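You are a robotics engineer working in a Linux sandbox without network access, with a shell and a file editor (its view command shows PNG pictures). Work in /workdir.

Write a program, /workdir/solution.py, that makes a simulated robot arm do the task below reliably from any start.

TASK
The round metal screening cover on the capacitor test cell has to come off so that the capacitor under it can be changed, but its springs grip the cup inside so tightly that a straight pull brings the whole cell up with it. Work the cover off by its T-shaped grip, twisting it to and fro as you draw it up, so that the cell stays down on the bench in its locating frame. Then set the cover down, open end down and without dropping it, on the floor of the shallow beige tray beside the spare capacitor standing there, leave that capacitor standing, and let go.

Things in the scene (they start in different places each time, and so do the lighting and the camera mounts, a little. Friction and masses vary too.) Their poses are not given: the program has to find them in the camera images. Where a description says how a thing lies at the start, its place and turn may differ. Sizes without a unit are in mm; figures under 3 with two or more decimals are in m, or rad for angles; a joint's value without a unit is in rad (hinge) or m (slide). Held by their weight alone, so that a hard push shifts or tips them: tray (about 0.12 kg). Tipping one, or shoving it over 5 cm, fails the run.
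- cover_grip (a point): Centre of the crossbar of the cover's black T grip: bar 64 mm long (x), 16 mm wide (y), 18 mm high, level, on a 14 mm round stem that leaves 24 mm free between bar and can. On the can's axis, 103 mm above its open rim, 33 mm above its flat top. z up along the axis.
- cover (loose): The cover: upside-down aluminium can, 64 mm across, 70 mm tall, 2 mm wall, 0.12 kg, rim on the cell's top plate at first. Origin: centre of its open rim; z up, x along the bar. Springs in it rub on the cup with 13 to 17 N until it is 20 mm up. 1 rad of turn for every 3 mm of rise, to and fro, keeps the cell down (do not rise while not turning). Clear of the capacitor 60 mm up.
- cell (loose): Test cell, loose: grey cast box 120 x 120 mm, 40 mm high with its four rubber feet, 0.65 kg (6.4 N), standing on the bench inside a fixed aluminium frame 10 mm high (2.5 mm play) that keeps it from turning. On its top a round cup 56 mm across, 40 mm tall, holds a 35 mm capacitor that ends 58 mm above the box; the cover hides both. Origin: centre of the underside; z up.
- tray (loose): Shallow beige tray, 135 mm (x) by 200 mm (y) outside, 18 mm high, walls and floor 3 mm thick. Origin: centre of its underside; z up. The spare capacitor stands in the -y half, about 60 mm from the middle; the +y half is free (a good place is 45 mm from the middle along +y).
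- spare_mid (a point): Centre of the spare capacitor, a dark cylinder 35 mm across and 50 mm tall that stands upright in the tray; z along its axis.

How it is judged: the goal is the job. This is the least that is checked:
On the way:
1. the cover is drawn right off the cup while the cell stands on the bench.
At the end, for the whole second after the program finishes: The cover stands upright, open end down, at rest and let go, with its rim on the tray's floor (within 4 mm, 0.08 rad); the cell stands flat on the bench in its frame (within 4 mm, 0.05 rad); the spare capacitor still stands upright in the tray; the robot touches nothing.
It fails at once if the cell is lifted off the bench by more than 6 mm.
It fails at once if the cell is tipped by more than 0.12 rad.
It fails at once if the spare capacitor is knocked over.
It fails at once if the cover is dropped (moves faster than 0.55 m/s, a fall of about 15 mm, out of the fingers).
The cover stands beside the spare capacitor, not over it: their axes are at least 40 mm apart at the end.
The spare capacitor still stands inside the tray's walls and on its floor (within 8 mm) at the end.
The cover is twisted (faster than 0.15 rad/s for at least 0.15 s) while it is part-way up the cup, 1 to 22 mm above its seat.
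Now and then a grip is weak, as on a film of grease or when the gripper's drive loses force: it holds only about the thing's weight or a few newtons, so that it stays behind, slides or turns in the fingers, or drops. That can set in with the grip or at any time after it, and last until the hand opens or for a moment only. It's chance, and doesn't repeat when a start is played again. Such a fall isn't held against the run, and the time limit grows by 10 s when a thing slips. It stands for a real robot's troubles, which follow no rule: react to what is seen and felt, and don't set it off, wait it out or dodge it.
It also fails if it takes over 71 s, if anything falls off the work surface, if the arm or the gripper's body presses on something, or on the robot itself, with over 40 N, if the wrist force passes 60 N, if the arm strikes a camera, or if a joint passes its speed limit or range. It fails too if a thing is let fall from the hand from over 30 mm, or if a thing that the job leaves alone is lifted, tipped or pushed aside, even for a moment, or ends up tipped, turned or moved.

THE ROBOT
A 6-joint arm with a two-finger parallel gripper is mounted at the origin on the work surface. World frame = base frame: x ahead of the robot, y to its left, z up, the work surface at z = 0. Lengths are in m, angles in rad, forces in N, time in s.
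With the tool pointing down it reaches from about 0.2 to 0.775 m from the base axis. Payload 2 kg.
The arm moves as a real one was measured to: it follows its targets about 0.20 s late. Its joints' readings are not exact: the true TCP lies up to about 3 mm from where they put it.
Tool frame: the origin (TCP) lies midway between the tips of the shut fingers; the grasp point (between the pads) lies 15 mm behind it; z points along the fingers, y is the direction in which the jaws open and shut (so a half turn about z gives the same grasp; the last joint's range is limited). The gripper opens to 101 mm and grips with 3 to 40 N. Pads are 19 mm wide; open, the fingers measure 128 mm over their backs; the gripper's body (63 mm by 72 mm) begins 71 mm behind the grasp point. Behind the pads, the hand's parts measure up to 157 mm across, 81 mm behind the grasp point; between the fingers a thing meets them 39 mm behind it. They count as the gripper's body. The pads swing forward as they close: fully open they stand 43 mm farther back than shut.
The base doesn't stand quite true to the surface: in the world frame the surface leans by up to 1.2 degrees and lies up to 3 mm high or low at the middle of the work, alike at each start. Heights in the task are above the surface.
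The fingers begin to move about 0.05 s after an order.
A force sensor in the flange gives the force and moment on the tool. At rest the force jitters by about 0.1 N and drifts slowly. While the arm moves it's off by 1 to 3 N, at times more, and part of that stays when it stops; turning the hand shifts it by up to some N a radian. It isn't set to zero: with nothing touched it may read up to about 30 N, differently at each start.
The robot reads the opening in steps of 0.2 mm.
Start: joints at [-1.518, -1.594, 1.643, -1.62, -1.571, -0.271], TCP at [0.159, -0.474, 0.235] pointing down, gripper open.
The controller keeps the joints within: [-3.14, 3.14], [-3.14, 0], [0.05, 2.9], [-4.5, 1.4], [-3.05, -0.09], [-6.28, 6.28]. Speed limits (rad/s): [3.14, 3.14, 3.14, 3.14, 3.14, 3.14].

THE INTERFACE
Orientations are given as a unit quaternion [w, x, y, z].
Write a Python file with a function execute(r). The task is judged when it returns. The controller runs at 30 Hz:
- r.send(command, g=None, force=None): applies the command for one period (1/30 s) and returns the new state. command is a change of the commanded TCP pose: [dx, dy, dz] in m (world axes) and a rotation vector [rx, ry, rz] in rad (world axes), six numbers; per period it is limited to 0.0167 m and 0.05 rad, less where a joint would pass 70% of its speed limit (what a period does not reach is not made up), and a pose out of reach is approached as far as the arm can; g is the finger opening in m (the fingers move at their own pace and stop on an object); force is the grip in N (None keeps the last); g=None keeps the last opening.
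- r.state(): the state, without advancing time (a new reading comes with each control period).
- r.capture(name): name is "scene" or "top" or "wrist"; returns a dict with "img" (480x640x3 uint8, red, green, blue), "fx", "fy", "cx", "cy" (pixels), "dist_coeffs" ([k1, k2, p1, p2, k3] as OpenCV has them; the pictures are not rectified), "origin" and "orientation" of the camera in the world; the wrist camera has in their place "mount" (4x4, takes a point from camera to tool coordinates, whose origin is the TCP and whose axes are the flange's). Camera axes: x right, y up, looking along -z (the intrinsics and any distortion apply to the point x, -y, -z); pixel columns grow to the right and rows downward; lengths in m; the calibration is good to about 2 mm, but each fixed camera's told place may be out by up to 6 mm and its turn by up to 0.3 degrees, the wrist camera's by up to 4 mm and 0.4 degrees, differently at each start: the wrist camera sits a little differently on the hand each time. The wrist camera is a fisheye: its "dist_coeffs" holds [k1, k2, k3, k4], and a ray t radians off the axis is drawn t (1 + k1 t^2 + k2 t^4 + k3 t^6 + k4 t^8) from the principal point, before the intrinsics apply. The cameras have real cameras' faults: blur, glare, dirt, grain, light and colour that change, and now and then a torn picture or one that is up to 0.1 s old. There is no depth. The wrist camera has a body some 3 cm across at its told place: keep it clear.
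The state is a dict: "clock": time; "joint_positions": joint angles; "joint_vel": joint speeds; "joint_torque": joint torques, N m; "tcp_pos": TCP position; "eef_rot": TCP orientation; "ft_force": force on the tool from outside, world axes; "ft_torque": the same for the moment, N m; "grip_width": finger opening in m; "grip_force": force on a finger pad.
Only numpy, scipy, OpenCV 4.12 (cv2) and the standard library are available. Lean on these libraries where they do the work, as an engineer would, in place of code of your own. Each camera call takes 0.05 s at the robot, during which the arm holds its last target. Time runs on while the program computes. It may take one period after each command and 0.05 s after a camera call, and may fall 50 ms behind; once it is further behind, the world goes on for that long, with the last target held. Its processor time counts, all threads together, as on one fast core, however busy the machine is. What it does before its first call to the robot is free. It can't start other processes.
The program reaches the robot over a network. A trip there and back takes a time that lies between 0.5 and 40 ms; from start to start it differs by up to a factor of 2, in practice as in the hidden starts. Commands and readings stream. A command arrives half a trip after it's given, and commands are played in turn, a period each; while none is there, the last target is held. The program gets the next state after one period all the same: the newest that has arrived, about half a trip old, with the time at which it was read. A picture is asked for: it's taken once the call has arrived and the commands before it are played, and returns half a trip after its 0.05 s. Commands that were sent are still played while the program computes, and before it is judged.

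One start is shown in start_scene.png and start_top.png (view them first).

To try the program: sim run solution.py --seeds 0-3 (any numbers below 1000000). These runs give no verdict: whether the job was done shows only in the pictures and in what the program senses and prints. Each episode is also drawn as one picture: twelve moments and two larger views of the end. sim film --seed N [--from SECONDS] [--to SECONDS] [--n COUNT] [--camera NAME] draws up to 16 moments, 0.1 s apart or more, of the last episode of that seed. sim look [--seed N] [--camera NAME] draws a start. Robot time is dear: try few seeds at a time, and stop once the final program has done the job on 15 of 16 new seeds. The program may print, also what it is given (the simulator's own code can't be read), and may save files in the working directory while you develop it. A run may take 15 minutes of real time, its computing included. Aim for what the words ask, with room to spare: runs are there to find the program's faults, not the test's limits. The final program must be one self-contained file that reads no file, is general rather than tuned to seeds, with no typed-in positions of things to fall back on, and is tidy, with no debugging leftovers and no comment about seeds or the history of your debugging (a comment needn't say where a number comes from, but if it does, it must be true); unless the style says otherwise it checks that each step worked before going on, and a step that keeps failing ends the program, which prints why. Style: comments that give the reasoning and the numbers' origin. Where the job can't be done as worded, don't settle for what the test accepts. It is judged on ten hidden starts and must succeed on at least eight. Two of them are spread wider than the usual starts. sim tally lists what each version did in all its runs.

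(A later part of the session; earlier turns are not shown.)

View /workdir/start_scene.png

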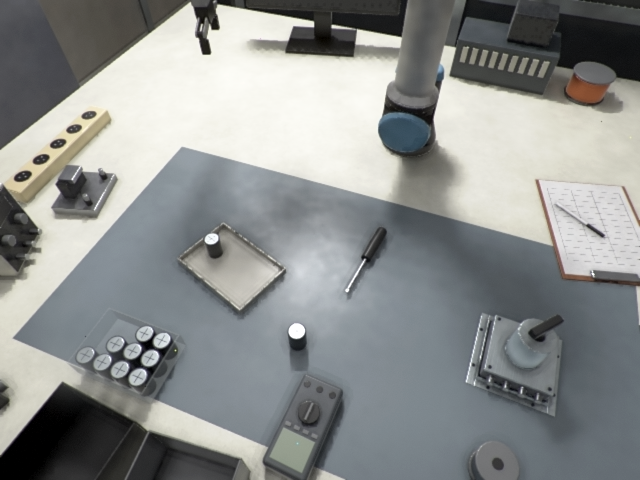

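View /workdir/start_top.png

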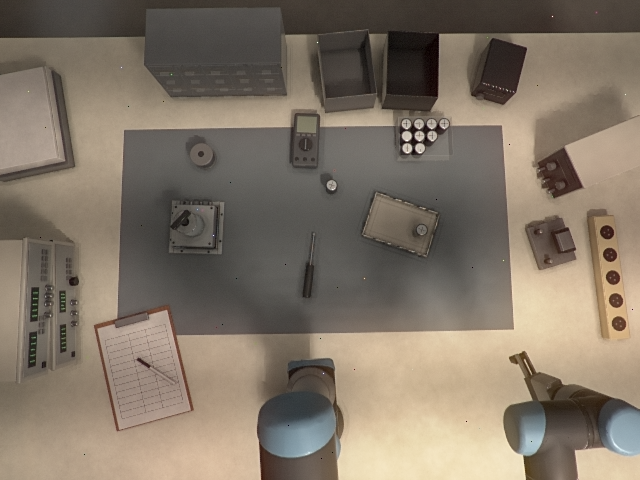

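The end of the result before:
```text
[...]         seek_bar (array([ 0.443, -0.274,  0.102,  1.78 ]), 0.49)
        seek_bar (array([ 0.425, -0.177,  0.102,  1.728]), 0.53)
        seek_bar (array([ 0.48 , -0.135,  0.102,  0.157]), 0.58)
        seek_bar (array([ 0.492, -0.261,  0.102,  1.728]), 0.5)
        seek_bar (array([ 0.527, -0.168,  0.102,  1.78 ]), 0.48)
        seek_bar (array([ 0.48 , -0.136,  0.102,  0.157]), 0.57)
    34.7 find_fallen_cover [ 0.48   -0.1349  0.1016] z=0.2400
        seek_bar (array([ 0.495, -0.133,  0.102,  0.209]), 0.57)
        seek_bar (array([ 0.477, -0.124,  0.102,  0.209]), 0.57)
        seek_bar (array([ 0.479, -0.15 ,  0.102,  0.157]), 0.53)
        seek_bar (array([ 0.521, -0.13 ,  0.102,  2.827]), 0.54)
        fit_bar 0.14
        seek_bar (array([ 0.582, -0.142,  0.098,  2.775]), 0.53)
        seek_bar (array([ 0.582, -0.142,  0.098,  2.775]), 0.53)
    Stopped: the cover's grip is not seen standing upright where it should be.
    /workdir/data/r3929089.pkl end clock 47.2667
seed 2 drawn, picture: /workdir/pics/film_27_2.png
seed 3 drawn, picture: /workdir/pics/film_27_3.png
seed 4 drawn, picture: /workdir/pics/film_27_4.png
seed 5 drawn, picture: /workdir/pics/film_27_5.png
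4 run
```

```bash
cd /workdir; sim film --seed 3 --from 28.6 --to 30.1 --n 16 --camera scene; sim film --seed 5 --from 30.1 --to 31.6 --n 16 --camera scene;  sim film --seed 4 --from 26.2 --to 44 --n 16 --camera wrist; python3 dev/plot.py 24 62 3943364
```

View /workdir/pics/film_27_3.png

View /workdir/pics/film_27_5.png

View /workdir/pics/film_27_4.png

View /workdir/m.png

```text
picture: /workdir/pics/part_0_3.png
picture: /workdir/pics/part_1_5.png
picture: /workdir/pics/part_2_4.png
```

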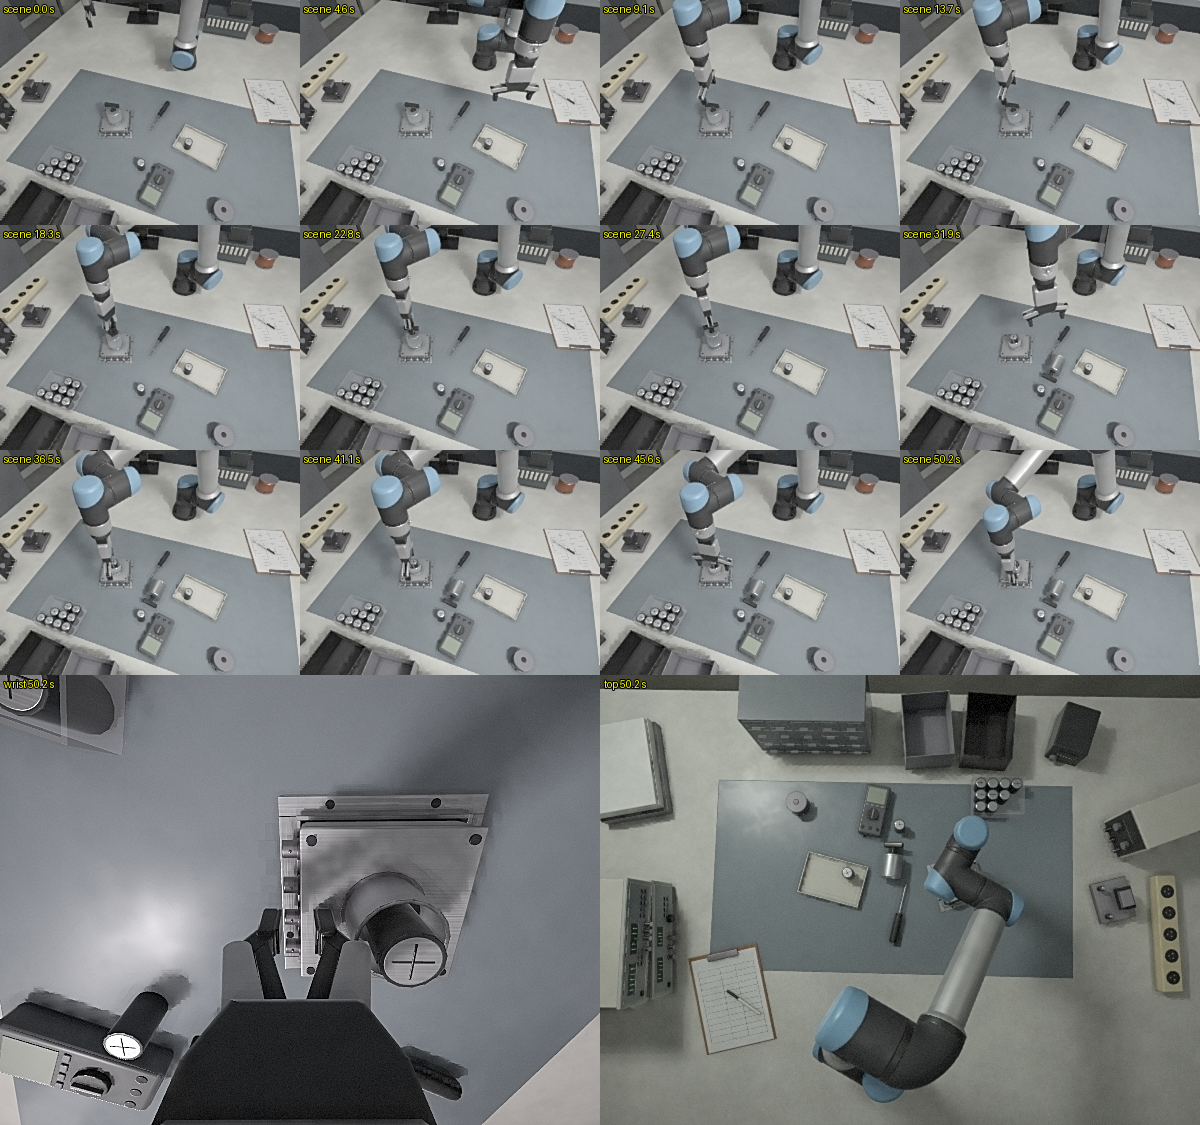

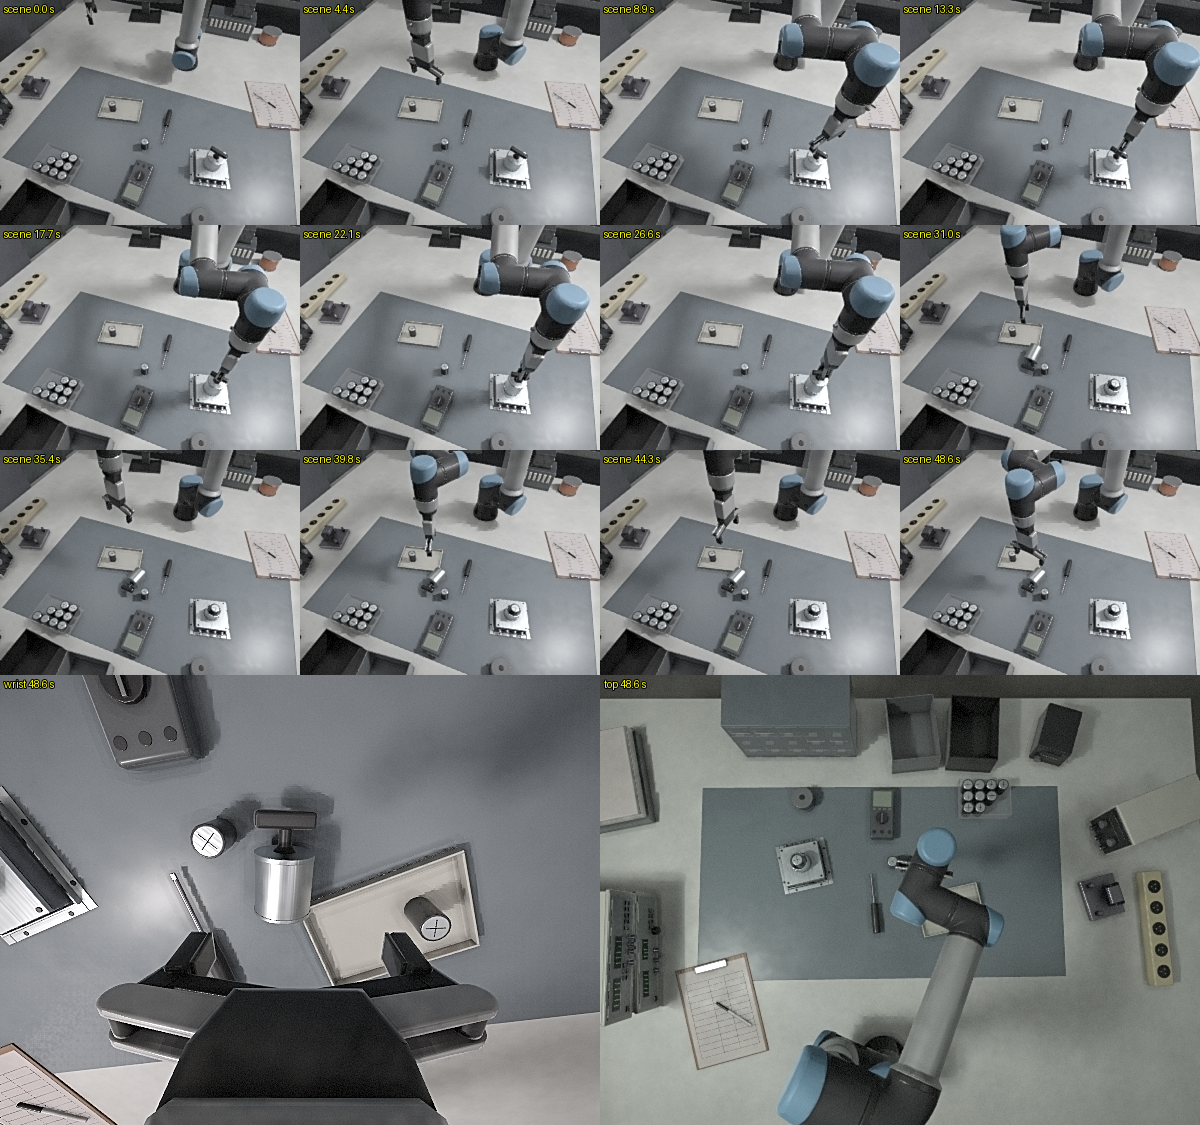

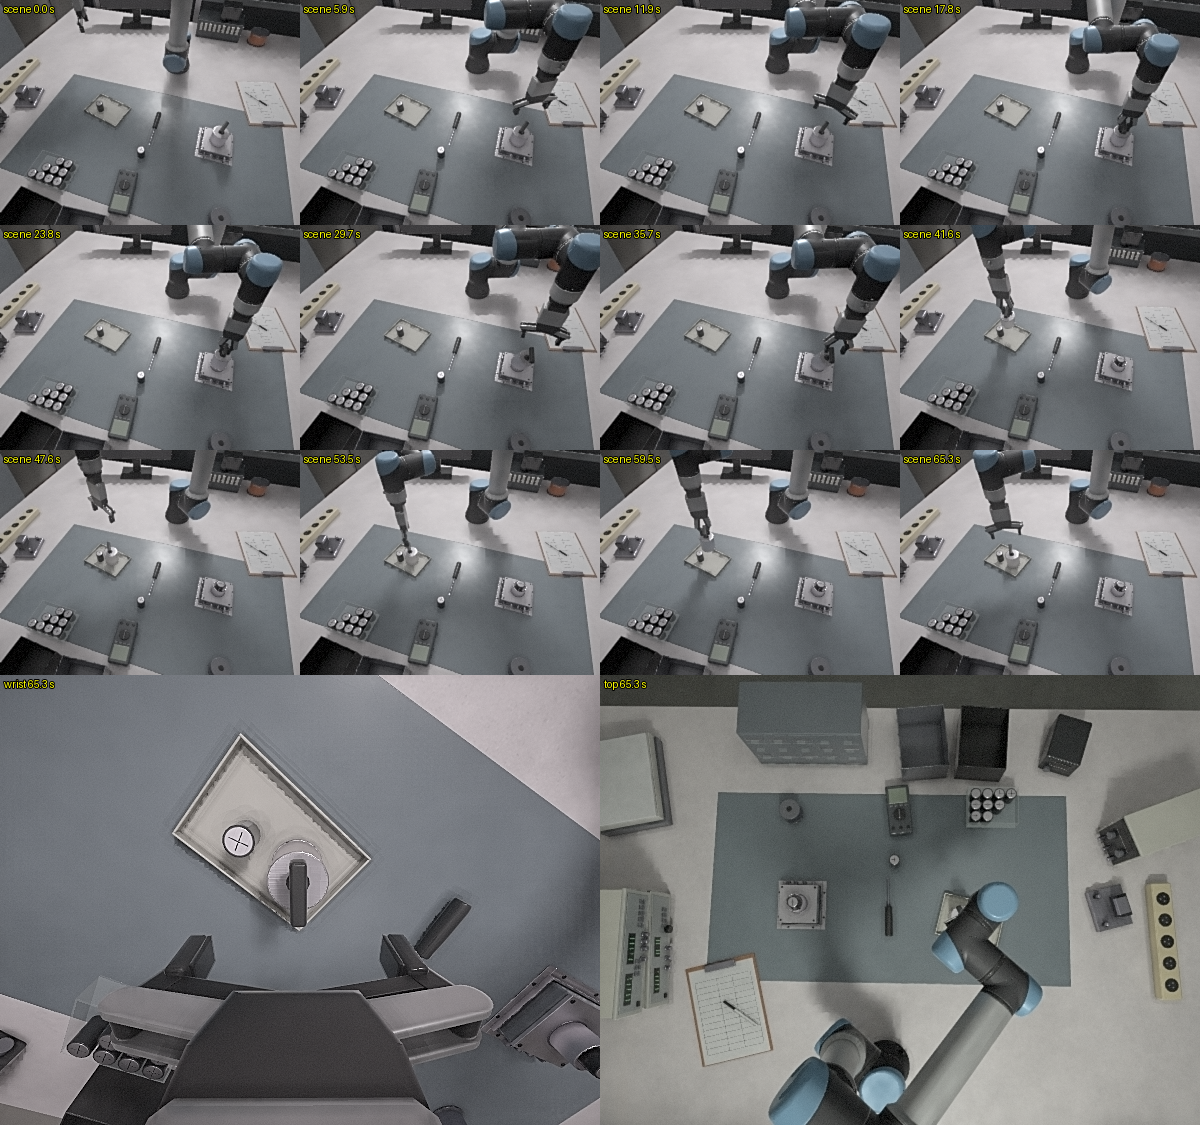

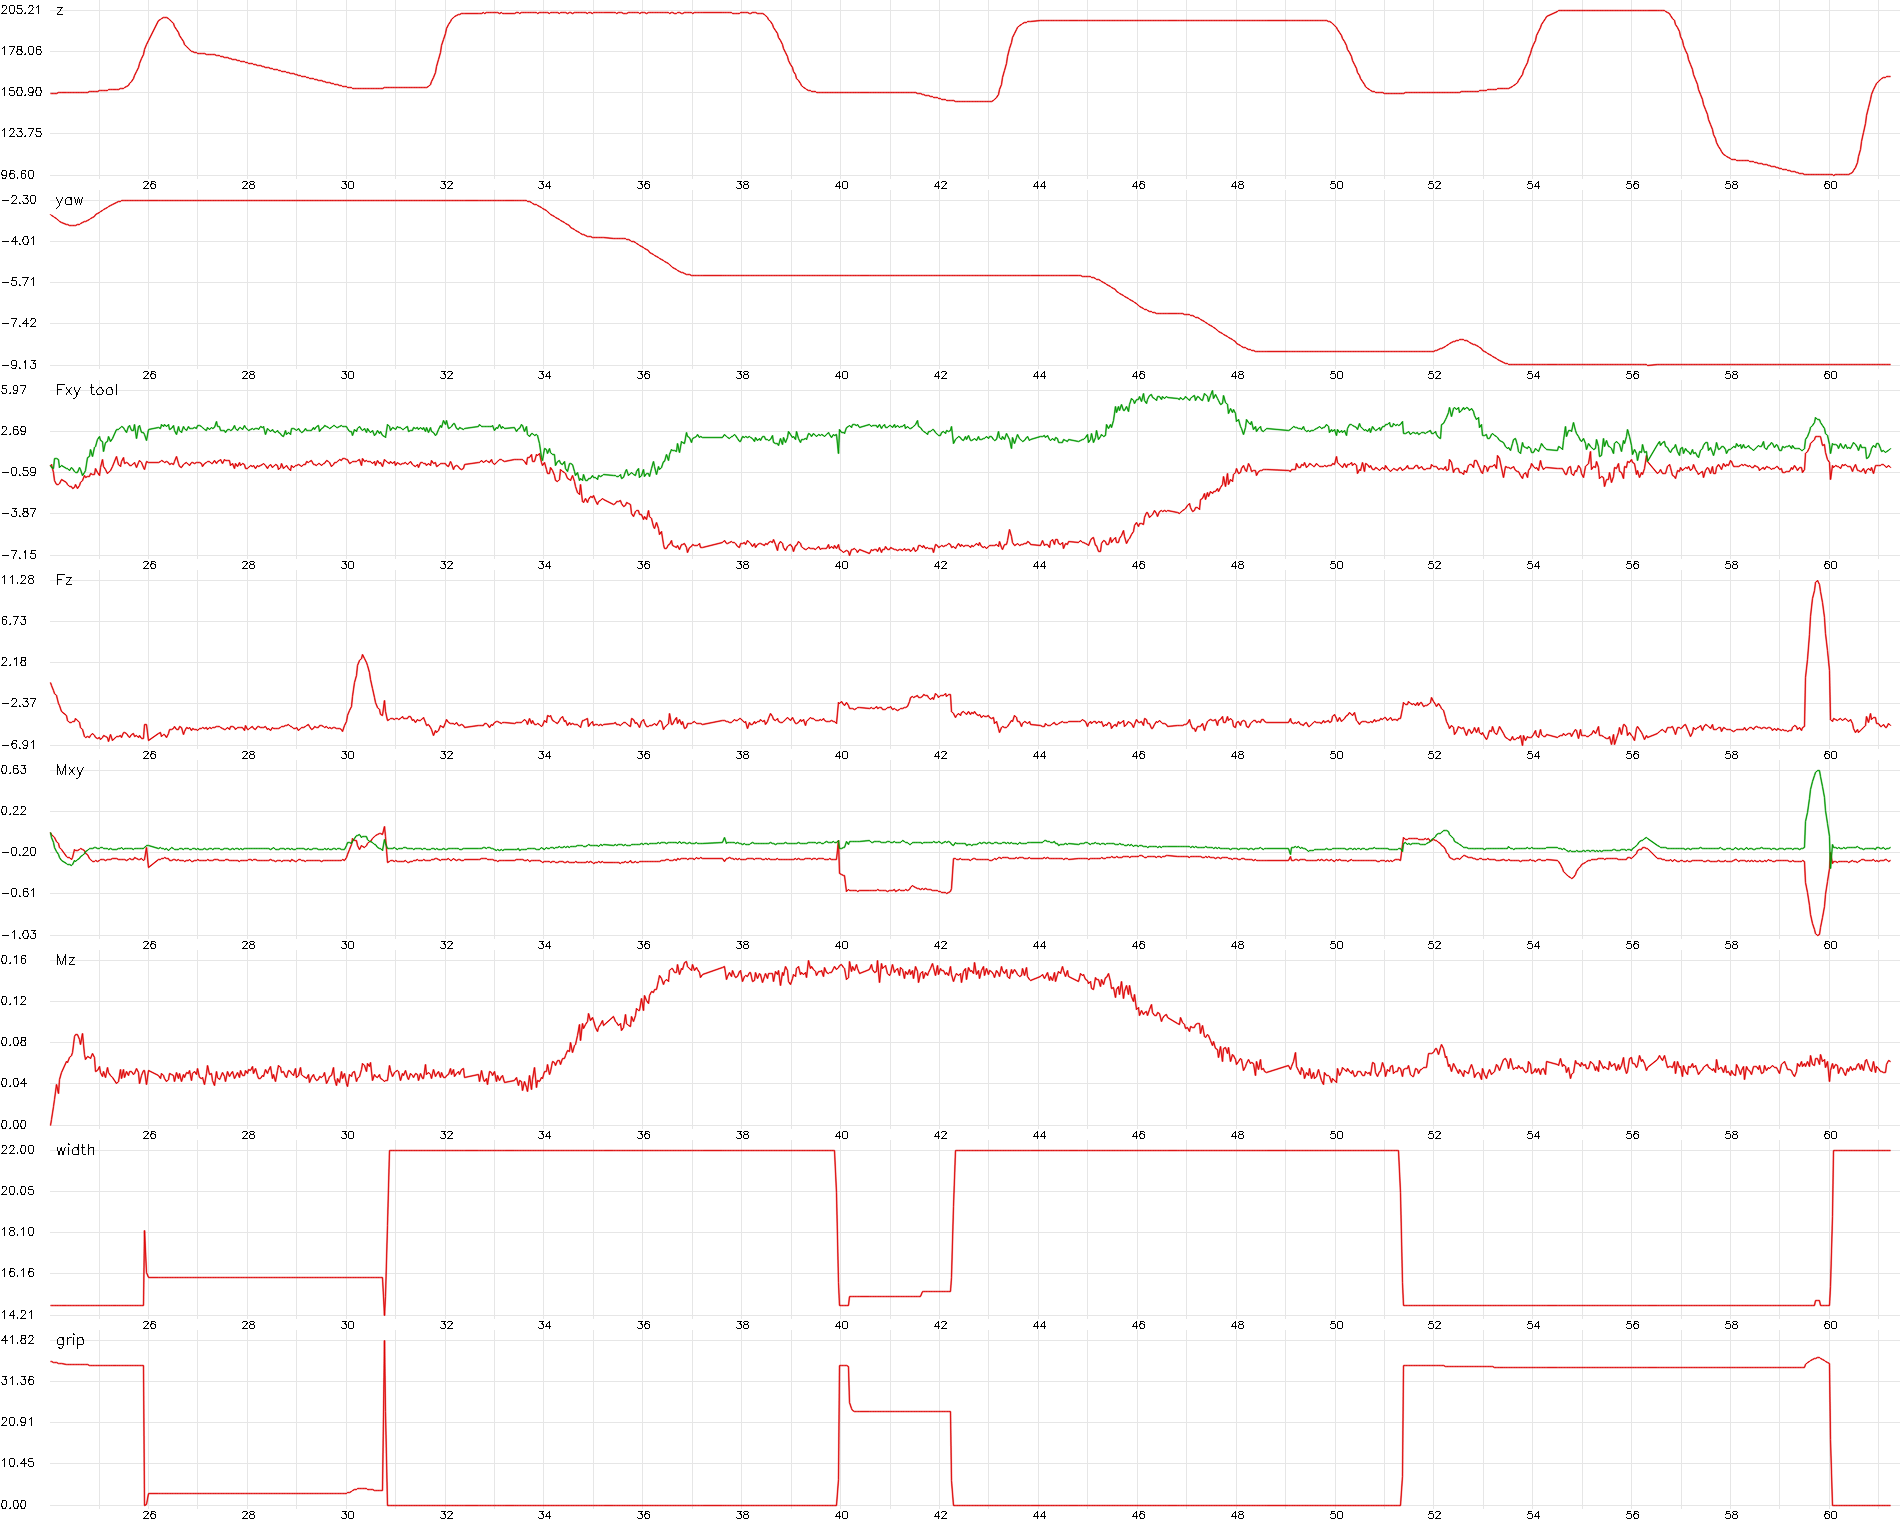

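View /workdir/pics/part_0_3.png

View /workdir/pics/part_1_5.png

View /workdir/pics/part_2_4.png

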